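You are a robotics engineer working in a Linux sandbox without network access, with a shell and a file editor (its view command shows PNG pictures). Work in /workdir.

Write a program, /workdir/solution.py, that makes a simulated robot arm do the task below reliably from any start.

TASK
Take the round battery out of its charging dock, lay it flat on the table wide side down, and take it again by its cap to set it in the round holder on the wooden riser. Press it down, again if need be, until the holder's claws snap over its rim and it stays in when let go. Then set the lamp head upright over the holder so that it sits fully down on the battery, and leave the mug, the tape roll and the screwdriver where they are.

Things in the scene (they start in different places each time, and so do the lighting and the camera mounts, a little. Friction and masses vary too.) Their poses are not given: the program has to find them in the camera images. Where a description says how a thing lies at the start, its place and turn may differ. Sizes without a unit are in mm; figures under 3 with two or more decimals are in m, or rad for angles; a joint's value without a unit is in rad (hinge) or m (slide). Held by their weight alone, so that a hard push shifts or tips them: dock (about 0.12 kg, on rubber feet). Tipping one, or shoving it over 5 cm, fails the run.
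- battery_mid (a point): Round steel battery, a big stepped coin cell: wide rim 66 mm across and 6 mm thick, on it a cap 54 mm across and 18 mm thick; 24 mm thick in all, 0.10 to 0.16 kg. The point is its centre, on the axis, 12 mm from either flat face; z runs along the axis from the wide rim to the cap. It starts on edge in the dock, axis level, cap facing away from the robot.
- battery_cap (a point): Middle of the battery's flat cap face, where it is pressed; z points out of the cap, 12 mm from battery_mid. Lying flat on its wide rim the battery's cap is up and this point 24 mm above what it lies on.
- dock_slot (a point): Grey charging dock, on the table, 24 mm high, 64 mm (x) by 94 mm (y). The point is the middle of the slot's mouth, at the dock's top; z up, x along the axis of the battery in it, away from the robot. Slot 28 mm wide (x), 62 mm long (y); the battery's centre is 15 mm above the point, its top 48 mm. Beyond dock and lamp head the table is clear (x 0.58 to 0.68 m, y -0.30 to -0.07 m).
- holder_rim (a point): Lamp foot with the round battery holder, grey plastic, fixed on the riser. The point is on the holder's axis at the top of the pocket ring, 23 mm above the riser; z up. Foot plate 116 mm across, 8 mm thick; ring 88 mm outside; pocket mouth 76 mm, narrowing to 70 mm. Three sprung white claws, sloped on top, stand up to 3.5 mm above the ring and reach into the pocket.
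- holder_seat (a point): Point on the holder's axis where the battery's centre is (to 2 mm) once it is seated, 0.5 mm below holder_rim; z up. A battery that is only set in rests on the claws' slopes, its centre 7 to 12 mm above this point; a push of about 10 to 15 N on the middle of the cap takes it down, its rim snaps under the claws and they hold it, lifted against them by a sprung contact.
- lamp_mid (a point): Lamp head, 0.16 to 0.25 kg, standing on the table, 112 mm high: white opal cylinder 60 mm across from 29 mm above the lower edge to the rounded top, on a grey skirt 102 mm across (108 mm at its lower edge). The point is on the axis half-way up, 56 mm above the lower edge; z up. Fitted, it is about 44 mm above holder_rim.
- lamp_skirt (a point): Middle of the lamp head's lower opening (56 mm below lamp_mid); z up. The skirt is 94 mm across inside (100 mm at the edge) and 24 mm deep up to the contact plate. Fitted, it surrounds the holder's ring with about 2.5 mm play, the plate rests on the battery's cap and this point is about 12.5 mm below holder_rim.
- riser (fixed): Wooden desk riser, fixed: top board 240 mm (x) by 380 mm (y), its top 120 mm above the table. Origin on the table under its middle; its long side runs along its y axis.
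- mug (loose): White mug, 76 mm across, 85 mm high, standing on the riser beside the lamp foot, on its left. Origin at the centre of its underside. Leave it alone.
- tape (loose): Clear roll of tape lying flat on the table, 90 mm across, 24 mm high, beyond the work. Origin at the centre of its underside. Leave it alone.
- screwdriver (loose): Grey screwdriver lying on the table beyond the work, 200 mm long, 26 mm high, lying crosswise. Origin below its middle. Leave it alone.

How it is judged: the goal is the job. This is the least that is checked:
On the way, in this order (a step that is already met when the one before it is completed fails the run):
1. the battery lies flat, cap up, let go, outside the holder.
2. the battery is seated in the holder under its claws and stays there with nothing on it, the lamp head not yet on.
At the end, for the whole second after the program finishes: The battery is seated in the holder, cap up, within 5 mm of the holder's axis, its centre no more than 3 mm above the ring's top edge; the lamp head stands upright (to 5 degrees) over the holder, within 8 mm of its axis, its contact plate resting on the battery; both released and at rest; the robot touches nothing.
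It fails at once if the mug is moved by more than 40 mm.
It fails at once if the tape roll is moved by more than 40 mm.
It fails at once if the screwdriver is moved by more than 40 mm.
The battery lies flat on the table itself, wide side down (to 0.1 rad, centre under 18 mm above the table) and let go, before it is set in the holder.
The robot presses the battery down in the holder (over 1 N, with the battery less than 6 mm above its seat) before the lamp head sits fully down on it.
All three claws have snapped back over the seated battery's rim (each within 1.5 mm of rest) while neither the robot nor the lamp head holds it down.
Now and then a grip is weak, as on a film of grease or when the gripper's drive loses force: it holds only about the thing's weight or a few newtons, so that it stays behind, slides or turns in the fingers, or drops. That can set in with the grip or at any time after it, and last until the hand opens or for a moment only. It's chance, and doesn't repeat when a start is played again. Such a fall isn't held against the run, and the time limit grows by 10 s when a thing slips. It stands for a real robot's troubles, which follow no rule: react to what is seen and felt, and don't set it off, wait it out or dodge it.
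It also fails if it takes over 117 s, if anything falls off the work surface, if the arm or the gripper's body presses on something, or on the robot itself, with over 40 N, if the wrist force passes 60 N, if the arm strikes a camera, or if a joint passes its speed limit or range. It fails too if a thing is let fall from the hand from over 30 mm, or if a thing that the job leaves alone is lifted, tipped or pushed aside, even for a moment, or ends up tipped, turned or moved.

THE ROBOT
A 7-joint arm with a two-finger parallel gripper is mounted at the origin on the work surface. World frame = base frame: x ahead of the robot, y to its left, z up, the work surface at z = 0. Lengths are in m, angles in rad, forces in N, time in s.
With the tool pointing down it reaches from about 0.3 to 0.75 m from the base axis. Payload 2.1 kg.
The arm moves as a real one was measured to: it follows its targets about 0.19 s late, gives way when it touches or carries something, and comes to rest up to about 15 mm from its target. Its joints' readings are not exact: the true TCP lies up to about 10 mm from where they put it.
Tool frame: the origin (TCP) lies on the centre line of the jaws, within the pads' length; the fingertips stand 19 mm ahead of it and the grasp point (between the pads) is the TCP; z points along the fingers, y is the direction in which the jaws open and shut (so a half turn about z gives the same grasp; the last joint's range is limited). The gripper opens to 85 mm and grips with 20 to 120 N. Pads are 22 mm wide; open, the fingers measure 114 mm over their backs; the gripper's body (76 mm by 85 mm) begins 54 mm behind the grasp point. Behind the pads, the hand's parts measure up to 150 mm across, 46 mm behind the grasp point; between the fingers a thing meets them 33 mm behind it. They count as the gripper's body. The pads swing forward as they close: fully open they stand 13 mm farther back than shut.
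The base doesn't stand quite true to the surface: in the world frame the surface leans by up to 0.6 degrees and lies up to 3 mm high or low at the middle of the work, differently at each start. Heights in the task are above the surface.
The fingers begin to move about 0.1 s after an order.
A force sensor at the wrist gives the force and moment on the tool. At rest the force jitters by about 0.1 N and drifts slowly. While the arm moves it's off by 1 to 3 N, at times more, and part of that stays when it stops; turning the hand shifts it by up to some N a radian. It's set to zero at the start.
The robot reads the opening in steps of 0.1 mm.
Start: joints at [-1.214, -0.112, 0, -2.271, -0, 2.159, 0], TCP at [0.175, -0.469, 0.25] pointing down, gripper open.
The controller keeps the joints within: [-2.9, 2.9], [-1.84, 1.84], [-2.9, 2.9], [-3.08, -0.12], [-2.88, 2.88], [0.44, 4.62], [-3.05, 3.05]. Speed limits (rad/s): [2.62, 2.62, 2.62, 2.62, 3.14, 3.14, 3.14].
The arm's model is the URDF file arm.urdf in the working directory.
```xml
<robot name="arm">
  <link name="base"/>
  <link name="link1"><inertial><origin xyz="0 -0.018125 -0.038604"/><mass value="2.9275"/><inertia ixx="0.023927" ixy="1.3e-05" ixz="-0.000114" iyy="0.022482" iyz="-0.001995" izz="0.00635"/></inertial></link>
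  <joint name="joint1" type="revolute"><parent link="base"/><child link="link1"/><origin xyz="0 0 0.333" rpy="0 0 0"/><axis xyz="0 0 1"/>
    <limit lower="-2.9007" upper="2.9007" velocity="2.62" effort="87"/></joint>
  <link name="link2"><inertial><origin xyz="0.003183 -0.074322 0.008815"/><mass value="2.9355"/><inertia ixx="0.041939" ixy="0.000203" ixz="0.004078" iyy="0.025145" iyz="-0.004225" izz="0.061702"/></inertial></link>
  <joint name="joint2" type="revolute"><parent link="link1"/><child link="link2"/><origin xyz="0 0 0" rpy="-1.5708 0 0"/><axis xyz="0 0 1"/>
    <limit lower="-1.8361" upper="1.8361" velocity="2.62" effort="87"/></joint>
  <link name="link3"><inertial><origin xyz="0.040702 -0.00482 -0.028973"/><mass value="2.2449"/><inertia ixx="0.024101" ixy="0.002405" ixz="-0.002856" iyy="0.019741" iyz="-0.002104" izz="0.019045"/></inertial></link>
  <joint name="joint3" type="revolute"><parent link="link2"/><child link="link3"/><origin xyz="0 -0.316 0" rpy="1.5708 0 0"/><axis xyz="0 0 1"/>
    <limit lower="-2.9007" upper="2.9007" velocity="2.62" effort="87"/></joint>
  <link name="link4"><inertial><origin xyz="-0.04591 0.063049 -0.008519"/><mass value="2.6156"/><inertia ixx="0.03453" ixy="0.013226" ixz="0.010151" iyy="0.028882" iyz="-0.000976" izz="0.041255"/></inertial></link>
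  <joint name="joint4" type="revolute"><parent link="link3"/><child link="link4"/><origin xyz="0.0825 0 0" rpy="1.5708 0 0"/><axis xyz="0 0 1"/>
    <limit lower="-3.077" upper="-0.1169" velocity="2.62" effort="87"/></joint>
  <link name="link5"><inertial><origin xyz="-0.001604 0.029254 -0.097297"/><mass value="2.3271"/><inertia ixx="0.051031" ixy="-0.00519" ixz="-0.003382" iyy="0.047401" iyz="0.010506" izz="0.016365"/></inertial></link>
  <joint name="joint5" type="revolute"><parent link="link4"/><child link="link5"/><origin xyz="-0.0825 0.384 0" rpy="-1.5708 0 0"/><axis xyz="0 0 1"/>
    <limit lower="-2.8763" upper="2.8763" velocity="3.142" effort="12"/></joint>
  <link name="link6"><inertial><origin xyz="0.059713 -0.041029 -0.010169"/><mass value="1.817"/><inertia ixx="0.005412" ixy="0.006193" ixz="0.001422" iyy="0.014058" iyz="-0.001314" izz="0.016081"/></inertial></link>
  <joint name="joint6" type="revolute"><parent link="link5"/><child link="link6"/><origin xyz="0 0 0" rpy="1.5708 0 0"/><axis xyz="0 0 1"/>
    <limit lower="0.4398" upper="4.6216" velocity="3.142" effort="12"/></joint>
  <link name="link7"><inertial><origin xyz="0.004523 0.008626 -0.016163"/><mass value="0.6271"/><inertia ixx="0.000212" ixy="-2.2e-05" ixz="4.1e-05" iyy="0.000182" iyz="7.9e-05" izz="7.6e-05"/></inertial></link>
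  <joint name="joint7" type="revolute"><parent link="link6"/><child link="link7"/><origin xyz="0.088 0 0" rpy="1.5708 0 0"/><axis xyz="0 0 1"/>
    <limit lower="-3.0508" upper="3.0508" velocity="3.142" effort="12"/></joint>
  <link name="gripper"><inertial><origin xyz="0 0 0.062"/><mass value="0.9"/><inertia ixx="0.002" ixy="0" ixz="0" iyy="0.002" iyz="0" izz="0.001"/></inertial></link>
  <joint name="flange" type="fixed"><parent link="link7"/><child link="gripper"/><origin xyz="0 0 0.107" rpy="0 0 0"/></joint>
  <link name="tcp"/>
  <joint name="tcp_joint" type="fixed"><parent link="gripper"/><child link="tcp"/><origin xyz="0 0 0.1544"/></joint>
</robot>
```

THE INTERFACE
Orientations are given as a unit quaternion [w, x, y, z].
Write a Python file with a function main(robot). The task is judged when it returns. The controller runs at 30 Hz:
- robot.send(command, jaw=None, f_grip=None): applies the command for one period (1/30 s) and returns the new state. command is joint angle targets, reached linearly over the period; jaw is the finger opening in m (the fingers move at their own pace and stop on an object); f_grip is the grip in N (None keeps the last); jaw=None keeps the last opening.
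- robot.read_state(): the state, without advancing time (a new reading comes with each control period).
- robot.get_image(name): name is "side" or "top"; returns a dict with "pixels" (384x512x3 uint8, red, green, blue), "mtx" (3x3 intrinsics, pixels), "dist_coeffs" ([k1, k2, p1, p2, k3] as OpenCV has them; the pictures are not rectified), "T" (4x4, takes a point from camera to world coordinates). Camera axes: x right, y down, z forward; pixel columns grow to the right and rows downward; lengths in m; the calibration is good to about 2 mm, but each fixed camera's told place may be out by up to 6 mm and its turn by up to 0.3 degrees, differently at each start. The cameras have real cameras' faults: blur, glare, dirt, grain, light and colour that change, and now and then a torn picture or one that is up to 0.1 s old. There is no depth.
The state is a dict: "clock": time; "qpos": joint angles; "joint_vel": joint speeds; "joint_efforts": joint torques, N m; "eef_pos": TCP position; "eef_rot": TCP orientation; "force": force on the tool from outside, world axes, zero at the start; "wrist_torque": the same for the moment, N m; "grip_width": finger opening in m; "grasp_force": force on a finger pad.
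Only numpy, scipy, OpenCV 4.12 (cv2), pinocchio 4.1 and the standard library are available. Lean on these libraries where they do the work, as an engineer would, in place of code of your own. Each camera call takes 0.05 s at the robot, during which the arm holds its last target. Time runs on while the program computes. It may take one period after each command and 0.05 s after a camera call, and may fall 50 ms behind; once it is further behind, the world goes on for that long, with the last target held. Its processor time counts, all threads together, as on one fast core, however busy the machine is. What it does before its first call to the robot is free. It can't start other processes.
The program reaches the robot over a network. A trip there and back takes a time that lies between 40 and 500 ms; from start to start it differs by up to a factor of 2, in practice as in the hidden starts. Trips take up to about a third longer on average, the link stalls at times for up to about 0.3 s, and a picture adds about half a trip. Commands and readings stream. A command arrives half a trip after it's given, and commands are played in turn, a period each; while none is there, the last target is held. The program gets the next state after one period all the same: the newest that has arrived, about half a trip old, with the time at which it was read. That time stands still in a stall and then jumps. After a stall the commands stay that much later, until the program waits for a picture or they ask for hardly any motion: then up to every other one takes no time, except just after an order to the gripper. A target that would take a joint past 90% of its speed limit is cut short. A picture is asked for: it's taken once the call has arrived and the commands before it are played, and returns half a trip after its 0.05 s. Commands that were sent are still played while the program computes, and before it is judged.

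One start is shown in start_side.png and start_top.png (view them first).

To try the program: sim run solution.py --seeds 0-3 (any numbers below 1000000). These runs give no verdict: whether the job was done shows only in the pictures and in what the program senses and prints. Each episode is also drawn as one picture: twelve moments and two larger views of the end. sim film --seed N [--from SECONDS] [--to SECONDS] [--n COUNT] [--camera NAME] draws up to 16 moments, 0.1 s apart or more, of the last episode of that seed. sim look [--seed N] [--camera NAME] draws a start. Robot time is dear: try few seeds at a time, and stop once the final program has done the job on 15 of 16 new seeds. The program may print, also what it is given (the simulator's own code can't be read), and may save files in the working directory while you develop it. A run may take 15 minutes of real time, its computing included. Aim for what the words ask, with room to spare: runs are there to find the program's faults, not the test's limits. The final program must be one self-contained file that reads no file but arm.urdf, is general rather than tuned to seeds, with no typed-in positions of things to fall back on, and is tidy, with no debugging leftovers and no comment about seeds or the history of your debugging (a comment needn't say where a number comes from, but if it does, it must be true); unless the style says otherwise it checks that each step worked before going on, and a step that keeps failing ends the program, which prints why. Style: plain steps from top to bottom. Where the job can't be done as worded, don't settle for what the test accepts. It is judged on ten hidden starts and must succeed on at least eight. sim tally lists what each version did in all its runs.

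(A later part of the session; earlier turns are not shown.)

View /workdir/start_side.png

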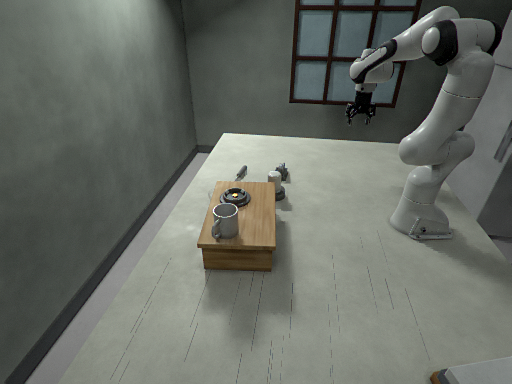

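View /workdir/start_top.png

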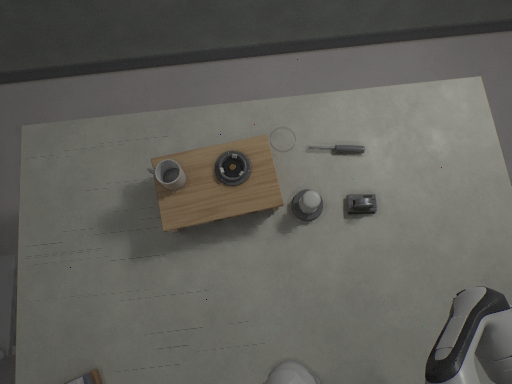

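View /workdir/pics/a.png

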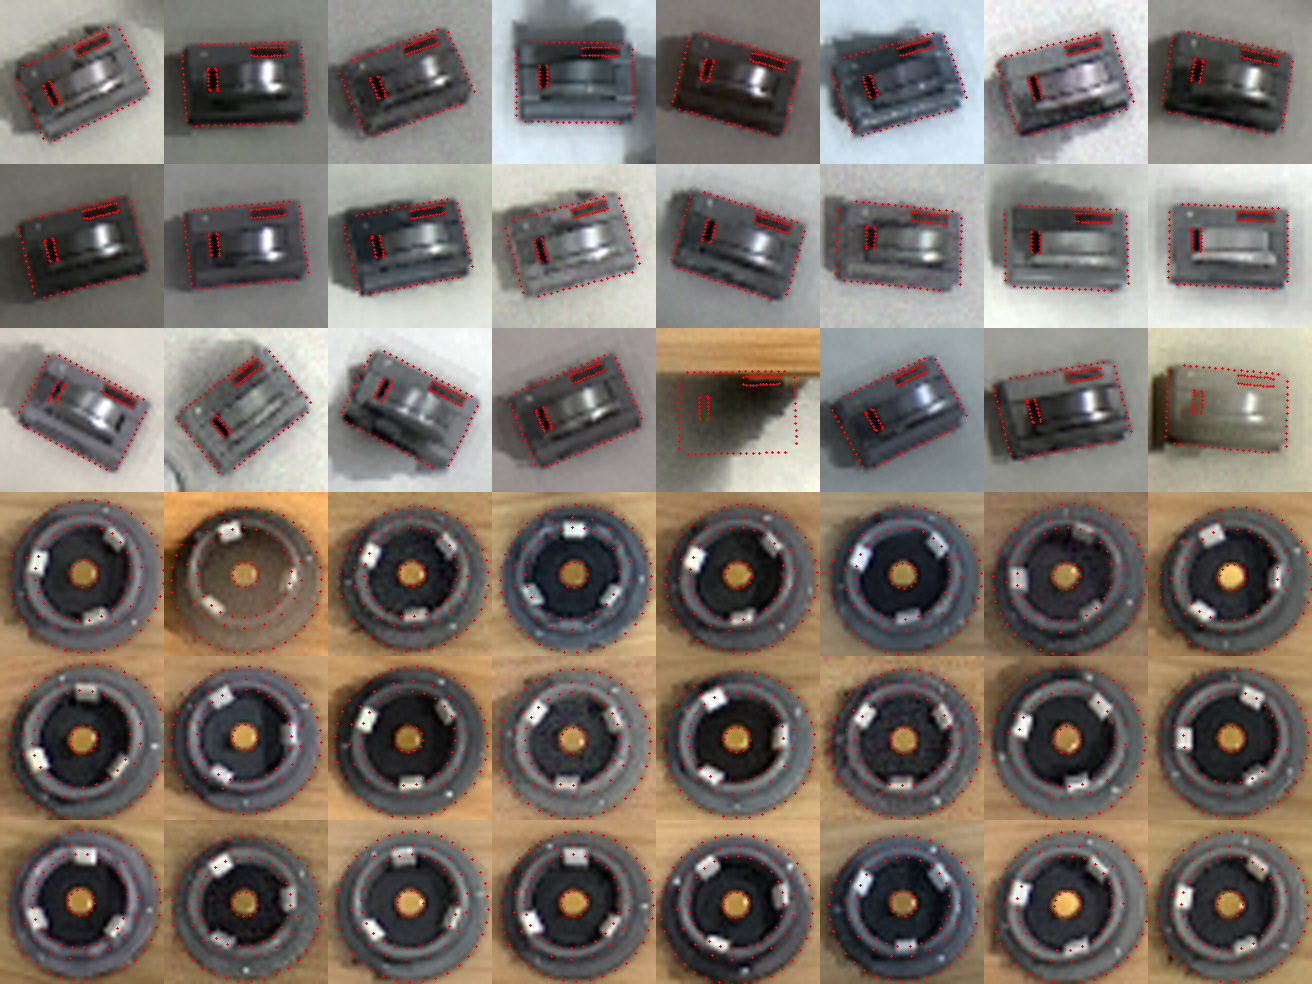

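```bash
cd /workdir; cat > dev/ed.py <<'E'
def edit(*pairs,f='solution.py'):
    s=open(f).read()
    for a,b in pairs:
        if isinstance(a,tuple):
            i=s.index(a[0]);j=s.index(a[1],i);s=s[:i]+b+s[j:]
        else:
            assert s.count(a)==1,(s.count(a),a);s=s.replace(a,b)
    open(f,'w').write(s)
E
PYTHONPATH=dev python3 - <<'E'
from ed import edit
edit(
("return np.mean(np.maximum(across, -0.3 * across) - 0.5 * np.abs(along), axis=-1)",
 "strength = np.maximum(across, -0.2 * across) - 0.5 * np.abs(along)\n        return np.mean(strength / (1 + np.abs(strength)), axis=-1)  # no part can make up for a missing one"),
("least=0.55","least=0.25"),("fatol=0.01","fatol=0.003"),
("def find(self, model, area, z, yaws=(0.0,)):","def find(self, model, area, z, yaws=(0.0,), allowed=None):"),
("            middle = grid.mean(axis=0)\n","            if allowed is not None:\n                grid = grid[allowed(grid)]\n            if len(grid) == 0:\n                continue\n            middle = grid.mean(axis=0)\n"),
(("        self.lamp = require(","        self.offset ="),'''        self.lamp = require(view.find(lamp_edges, WORK_AREA, 0, allowed=self.beside_riser), "lamp head").point
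        self.dock = require(view.find(
            dock_edges, WORK_AREA, 0, np.arange(-0.9, 0.91, 0.15),
            lambda points: self.beside_riser(points) & (from_axis(points, self.lamp) > SKIRT_RADIUS + 0.03)), "dock")
'''),
(("    def distance(self","        distances = [box"),'''    def beside_riser(self, points):
        return from_rectangle(points, self.riser, RISER_SIZE) > 0.04

    def distance(self, points, ignore=()):
        """Distance of each point from the nearest thing (the table not counted)."""
        def prism(side, top):
            return from_corner(np.c_[side, points[:, 2] - top])

        def cylinder(middle, radius, top):
            return prism(from_axis(points, middle) - radius, top)

        def box(found, size, top):
            return prism(from_rectangle(points, found, size), top)

'''),
("prism(WORK_AREA[1] - 0.01 - points[:, 0], points[:, 2], 0.026)]","cylinder(np.zeros(3), 0.12, 0.4),  # the arm's own base\n                     prism(WORK_AREA[1] - 0.01 - points[:, 0], 0.026)]"),
("class Scene:",'''def from_corner(beyond):
    """Signed distance from a box, given how far each point is beyond its faces."""
    return np.linalg.norm(np.maximum(beyond, 0), axis=1) + np.minimum(beyond.max(axis=1), 0)


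def from_rectangle(points, found, size):
    return from_corner(np.abs((points - found.point) @ turn(found.yaw))[:, :2] - np.array(size) / 2)


def from_axis(points, middle):
    return np.linalg.norm((points - middle)[..., :2], axis=-1)


class Scene:'''),
("UPPER[3] = -0.65  # keeps the elbow from stretching out","LOWER[3], UPPER[3], UPPER[5] = -2.85, -0.65, 4.15  # elbow and wrist neither stretched out nor folded up"),
('ignore=("dock",)), 0.028), tilt','ignore=("dock",)), 0.02), tilt'),
(("def plan_lay","def plan_upright"),'''def plan_lay(scene, lean, load):
    """Joint angles 4 cm over a place to lay the battery: near the dock, with room for the leaning arm
    now and for the upright hand afterwards. `load` is the battery's sphere in the tool's frame."""
    options = []
    for x, y in product(np.arange(0.40, 0.645, 0.04), np.arange(-0.46, -0.02, 0.04)):
        spot = np.array([x, y, BATTERY_HEIGHT / 2])
        room = room_for(scene, np.array([(*spot, 0.06), (x, y, 0.08, 0.075)]), ("battery",))
        if room < 0.02 or np.hypot(x, y) > 0.70:
            continue
        for yaw in np.arctan2(y, x) + np.radians(np.arange(-100, 101, 20)):
            effort = from_axis(spot, scene.dock.point) + 0.1 * abs(yaw - scene.dock.yaw)
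            options.append((effort, spot - hand(yaw, lean) @ load[0, :3], yaw))
    options.sort(key=lambda option: option[0])
    most_room, best = 0.012, None
    for _, point, yaw in options:
        if room_for(scene, placed(HAND_SPHERES, point, hand(yaw, lean)), ("battery",)) < 0.03:
            continue
        q = posture(point, yaw, lean)
        if q is None or solve(point - 0.015 * UP, hand(yaw, lean), q) is None:
            continue
        room, over = clearance(scene, q, ignore=("battery",)), solve(point + 0.04 * UP, hand(yaw, lean), q)
        if room > most_room and over is not None:
            most_room, best = room, over
        if most_room > 0.025:
            break
    if best is None:
        raise Failed("there is no room to lay the battery down")
    return best


'''),
("    grip_in_dock(arm, scene, tilt)\n    arm.push","    over = plan_lay(scene, min(np.pi / 2 - tilt, MOST_LEAN), load)\n    grip_in_dock(arm, scene, tilt)\n    arm.push"),
("    over = plan_lay(scene, tilt, arm.q, load)\n",""),
("TRIES = 3\n","TRIES = 3\nMOST_LEAN = np.radians(62)  # of the hand near the table\n"),
("flat = scene.offset[2] + grasp[0] + BATTERY_HEIGHT / 2","flat = scene.offset[2] + tool_pose(over)[0][2] - 0.04"),
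(("    def line(self","    def travel"),'''    def curve(self, points, rotation=None, speed=0.2):
        """Move the TCP smoothly through points nearby, turning the hand to `rotation` on the way."""
        knots, start = [self.q], tool_pose(self.q)[1]
        swing = np.zeros(3) if rotation is None else pin.log3(rotation @ start.T)
        for count, point in enumerate(points, 1):
            knots.append(solve(point, pin.exp3(swing * count / len(points)) @ start, knots[-1]))
            if knots[-1] is None:
                raise Failed(f"the point {np.round(point, 3)} is out of reach")
        self.follow(np.array(knots), speed)

    def line(self, point, rotation=None, speed=0.2):
        self.curve(np.linspace(tool_pose(self.q)[0], point, 7)[1:], rotation, speed)

'''),
("        q = np.clip(q + step / max","        q = np.clip(q + step / max"),
(("def feel_holder","    chord = touches"),'''def feel_holder(arm, scene, under):
    """Find the holder's axis with the battery as a feeler: down on the riser beside the foot plate, then
    sideways against the ring from two directions, both at 45 degrees to the jaws and away from the mug.
    `under` is the middle of the battery's underside in the tool's frame."""
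    guess = scene.holder + scene.offset + under[2] * UP
    angles = scene.riser.yaw + np.radians(np.linspace(-135, -45, 7))
    orbit = RING_RADIUS + RIM_RADIUS + 0.014
    aside = (PLATE_RADIUS + RIM_RADIUS + 0.012) * heading(angles[0])
    arm.travel(scene, posture(guess + aside + 0.06 * UP, scene.riser.yaw), np.array([(*under, RIM_RADIUS)]))
    arm.line(guess + aside + 0.016 * UP)
    if not arm.holds(CAP_RADIUS):
        raise Failed("the battery slipped from the fingers")
    guess[2] = arm.touch_down(guess[2] - 0.025, "the riser")[2]
    print("riser z", guess[2] - under[2], scene.offset[2])
    arm.rise(0.013)
    touches = []
    for way in (angles[:1], angles):
        arm.curve([guess + orbit * heading(angle) + 0.013 * UP for angle in way])
        outward = heading(way[-1])
        contact = arm.touch(-outward, 0.034, speed=0.02, threshold=2.0)
        if contact is None or not arm.holds(CAP_RADIUS):
            raise Failed("felt nothing where the holder's ring should be")
        touches.append((contact + arm.rotation @ under)[:2])
        guess += ((contact - guess) @ outward - RING_RADIUS - RIM_RADIUS) * outward
    arm.line(tool_pose(arm.q)[0] + 0.008 * outward + 0.025 * UP)
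'''),
("inward = np.array([chord[1], -chord[0]])","inward = np.array([-chord[1], chord[0]])"),
("scene.axis = at_height(axis, guess[2])","scene.axis = at_height(axis, guess[2] - under[2])"),
("feel_holder(arm, scene, 0.0, under)\n    over = scene.axis - hand(0) @ under\n    arm.line(at_height(tool_pose(arm.q)[0], over[2] + 0.038))\n","feel_holder(arm, scene, under)\n    over = scene.axis - hand(scene.riser.yaw) @ under\n"),
)
edit(("o=plan_lay(s,tilt,up,load)","o=plan_lay(s,min(np.pi/2-tilt,MOST_LEAN),load)"),f='dev/tp.py')
edit(("    A['d'].append","    v=View(d);print('   2nd dock %.2f lamp %.2f/%.2f'%(v.find(dock_edges,WORK_AREA,0,np.arange(-.9,.91,.15),lambda p:s.beside_riser(p)&(from_axis(p,s.lamp)>.084)&(from_axis(p,s.dock.point)>.025)).score,v.refine(lamp_edges,Found(s.lamp,0,0),0).score,v.find(lamp_edges,WORK_AREA,0,allowed=lambda p:s.beside_riser(p)&(from_axis(p,s.lamp)>.02)).score),s.dock.point)\n    A['d'].append"),f='dev/tv.py')
E
python3 dev/tv.py | paste - -; python3 dev/tp.py
```

```text
0.58 [0.022 0.073 0.   ] 0.03 0.59 [0.017 0.122 0.   ] 0.48 0.50	   2nd dock 0.28 lamp 0.47/0.31 [ 0.424 -0.064  0.   ]
0.56 [-0.016  0.032  0.   ] -0.15 0.57 [0.027 0.133 0.   ] 0.55 0.44	   2nd dock 0.32 lamp 0.60/0.34 [ 0.495 -0.228  0.   ]
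0.60 [-0.002  0.048  0.   ] -0.12 0.57 [0.001 0.131 0.   ] 0.53 0.49	   2nd dock 0.29 lamp 0.59/0.31 [ 0.511 -0.291  0.   ]
0.49 [0.002 0.074 0.   ] 0.14 0.60 [-0.009  0.119  0.   ] 0.45 0.48	   2nd dock 0.33 lamp 0.55/0.29 [ 0.487 -0.157  0.   ]
0.52 [0.002 0.075 0.   ] -0.12 0.56 [0.049 0.125 0.   ] 0.53 0.49	   2nd dock 0.53 lamp 0.46/0.26 [ 0.512 -0.115  0.   ]
0.53 [0.032 0.075 0.   ] -0.07 0.57 [-0.024  0.137  0.   ] 0.49 0.51	   2nd dock 0.27 lamp 0.63/0.63 [ 0.542 -0.366  0.   ]
0.64 [-0.029  0.054  0.   ] -0.03 0.56 [0.021 0.123 0.   ] 0.53 0.48	   2nd dock 0.29 lamp 0.61/0.61 [ 0.399 -0.247  0.   ]
0.57 [0.013 0.029 0.   ] -0.08 0.56 [0.036 0.128 0.   ] 0.55 0.51	   2nd dock 0.31 lamp 0.44/0.30 [ 0.432 -0.247  0.   ]
0.80 [-0.029  0.072  0.   ] 0.09 0.57 [-0.04   0.127  0.   ] 0.54 0.50	   2nd dock 0.29 lamp 0.43/0.27 [ 0.452 -0.09   0.   ]
0.85 [0.008 0.099 0.   ] -0.11 0.57 [0.012 0.134 0.   ] 0.56 0.49	   2nd dock 0.33 lamp 0.45/0.32 [ 0.392 -0.171  0.   ]
0.68 [0.024 0.024 0.   ] -0.13 0.58 [0.055 0.123 0.   ] 0.50 0.51	   2nd dock 0.28 lamp 0.39/0.31 [ 0.521 -0.206  0.   ]
0.65 [-0.015  0.029  0.   ] 0.08 0.57 [-0.046  0.122  0.   ] 0.44 0.46	   2nd dock 0.26 lamp 0.45/0.29 [ 0.384 -0.199  0.   ]
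0.71 [-0.015  0.06   0.   ] 0.11 0.58 [-0.016  0.128  0.   ] 0.54 0.46	   2nd dock 0.26 lamp 0.48/0.30 [ 0.408 -0.183  0.   ]
0.61 [0.027 0.024 0.   ] -0.07 0.56 [0.044 0.131 0.   ] 0.50 0.48	   2nd dock 0.28 lamp 0.59/0.30 [ 0.439 -0.444  0.   ]
0.61 [0.019 0.089 0.   ] -0.10 0.57 [0.045 0.128 0.   ] 0.52 0.49	   2nd dock 0.28 lamp 0.56/0.36 [ 0.388 -0.275  0.   ]
0.69 [0.009 0.098 0.   ] -0.13 0.58 [0.017 0.135 0.   ] 0.59 0.51	   2nd dock 0.56 lamp 0.48/0.35 [ 0.421 -0.169  0.   ]
0.60 [-0.02   0.064  0.   ] -0.12 0.57 [0.014 0.122 0.   ] 0.52 0.41	   2nd dock 0.28 lamp 0.44/0.27 [ 0.547 -0.053  0.   ]
0.58 [-0.002  0.109  0.   ] -0.05 0.56 [-0.028  0.135  0.   ] 0.56 0.45	   2nd dock 0.29 lamp 0.58/0.58 [ 0.57 -0.25  0.  ]
0.63 [0.019 0.077 0.   ] -0.04 0.60 [0.027 0.119 0.   ] 0.54 0.52	   2nd dock 0.31 lamp 0.43/0.43 [ 0.453 -0.146  0.   ]
0.69 [0.016 0.044 0.   ] -0.12 0.57 [0.005 0.135 0.   ] 0.56 0.51	   2nd dock 0.56 lamp 0.45/0.32 [ 0.465 -0.027  0.   ]
0.76 [0.    0.022 0.   ] 0.04 0.59 [-0.039  0.126  0.   ] 0.32 0.49	   2nd dock 0.26 lamp 0.48/0.26 [ 0.373 -0.21   0.   ]
0.78 [0.003 0.104 0.   ] 0.01 0.59 [0.017 0.128 0.   ] 0.53 0.47	   2nd dock 0.29 lamp 0.60/0.28 [ 0.559 -0.434  0.   ]
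0.84 [-0.006  0.022  0.   ] -0.12 0.57 [0.055 0.126 0.   ] 0.48 0.50	   2nd dock 0.24 lamp 0.48/0.29 [ 0.396 -0.417  0.   ]
0.79 [-0.006  0.035  0.   ] -0.12 0.58 [0.035 0.125 0.   ] 0.38 0.45	   2nd dock 0.24 lamp 0.59/0.31 [ 0.395 -0.321  0.   ]
0 0.05s tilt 42 clr 0.068 True lay [ 0.39 -0.34  0.07] 0.044 [-1.45  0.36  0.49 -2.38  1.3   2.47 -2.49] zmax 0.14 -90.0
1 0.04s tilt 42 clr 0.068 True lay [ 0.47 -0.38  0.07] 0.043 [-1.88  0.9   1.18 -2.26  1.19  3.22 -2.33] zmax 0.11 -45.0
2 0.04s tilt 42 clr 0.068 True lay [ 0.39 -0.34  0.07] 0.044 [-1.45  0.36  0.49 -2.38  1.3   2.47 -2.49] zmax 0.11 0.0
3 0.04s tilt 42 clr 0.068 True lay [ 0.55 -0.3   0.07] 0.031 [-1.63  0.89  1.12 -2.21  1.06  3.19 -2.18] zmax 0.11 -90.0
4 0.05s tilt 42 clr 0.068 True lay [ 0.39 -0.11  0.07] 0.032 [-0.93  0.12  0.33 -2.69  1.42  2.35 -2.68] zmax 0.11 -90.0
5 0.04s tilt 30 clr 0.075 True lay [ 0.43 -0.46  0.07] 0.029 [-1.62  0.69  0.58 -2.02  1.2   2.41 -2.45] zmax 0.11 -90.0
6 0.04s tilt 42 clr 0.068 True lay [ 0.43 -0.38  0.07] 0.031 [-1.46  0.48  0.54 -2.22  1.18  2.52 -2.37] zmax 0.11 -90.0
7 0.05s tilt 42 clr 0.052 True lay [ 0.55 -0.18  0.07] 0.029 [-0.31  0.54 -0.   -2.57 -0.    3.95 -0.  ] zmax 0.11 -90.0
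8 0.05s tilt 42 clr 0.068 True lay [ 0.51 -0.22  0.07] 0.026 [-1.42  0.72  0.82 -2.63 -0.15  3.79 -0.71] zmax 0.11 -90.0
9 0.04s tilt 42 clr 0.068 True lay [ 0.51 -0.26  0.07] 0.031 [-1.75  0.91  1.24 -2.29  1.46  3.25 -2.62] zmax 0.11 -90.0
10 0.04s tilt 42 clr 0.068 True lay [ 0.51 -0.06  0.07] 0.033 [-1.2   0.7   0.83 -2.75 -0.19  3.86 -0.71] zmax 0.11 -90.0
11 0.04s tilt 22 clr 0.022 True lay [ 0.39 -0.34  0.07] 0.026 [-1.54  0.47  0.48 -2.35  1.39  2.26 -2.69] zmax 0.11 -90.0
12 0.04s tilt 34 clr 0.029 True lay [ 0.43 -0.34  0.07] 0.028 [-1.7   0.85  0.76 -2.64 -0.33  3.97 -0.71] zmax 0.11 -90.0
13 0.03s tilt 34 clr 0.075 True lay [ 0.43 -0.3   0.07] 0.034 [-1.67  0.84  0.75 -2.7  -0.35  4.01 -0.72] zmax 0.11 -90.0
14 0.04s tilt 42 clr 0.068 True lay [ 0.39 -0.42  0.07] 0.034 [-2.12  0.95  1.27 -2.31  1.39  3.29 -2.57] zmax 0.11 -135.0
15 0.03s tilt 42 clr 0.068 True lay [ 0.55 -0.22  0.07] 0.030 [-1.34  0.75  0.81 -2.52 -0.12  3.72 -0.72] zmax 0.11 -90.0
16 0.06s tilt 42 clr 0.055 True lay [ 0.55 -0.22  0.07] 0.039 [-0.37  0.56 -0.   -2.53 -0.    3.92 -0.  ] zmax 0.11 -90.0
17 0.05s tilt 42 clr 0.023 True lay [ 0.47 -0.35  0.07] 0.044 [-1.19  0.57  0.32 -2.    0.86  2.21 -2.34] zmax 0.11 -90.0
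18 0.05s tilt 42 clr 0.068 True lay [ 0.55 -0.26  0.07] 0.034 [-0.43  0.57 -0.   -2.48 -0.    3.89 -0.  ] zmax 0.11 -90.0
19 0.05s tilt 42 clr 0.049 True lay [ 0.55 -0.14  0.07] 0.032 [-1.57  0.97  1.28 -2.32  1.37  3.31 -2.56] zmax 0.11 -90.0
20 0.04s tilt 30 clr 0.037 True lay [ 0.39 -0.38  0.07] 0.029 [-1.59  0.5   0.51 -2.28  1.35  2.32 -2.62] zmax 0.11 -90.0
21 0.05s tilt 22 clr 0.068 True lay [ 0.43 -0.46  0.07] 0.026 [-1.63  0.71  0.58 -2.02  1.22  2.38 -2.47] zmax 0.11 -90.0
22 0.05s tilt 42 clr 0.055 True lay [ 0.55 -0.42  0.07] 0.044 [-1.59  0.89  0.96 -2.02  0.83  3.1  -1.91] zmax 0.11 -90.0
23 0.04s tilt 42 clr 0.068 True lay [ 0.39 -0.46  0.07] 0.028 [-2.07  0.9   1.18 -2.26  1.22  3.22 -2.35] zmax 0.11 -90.0
```

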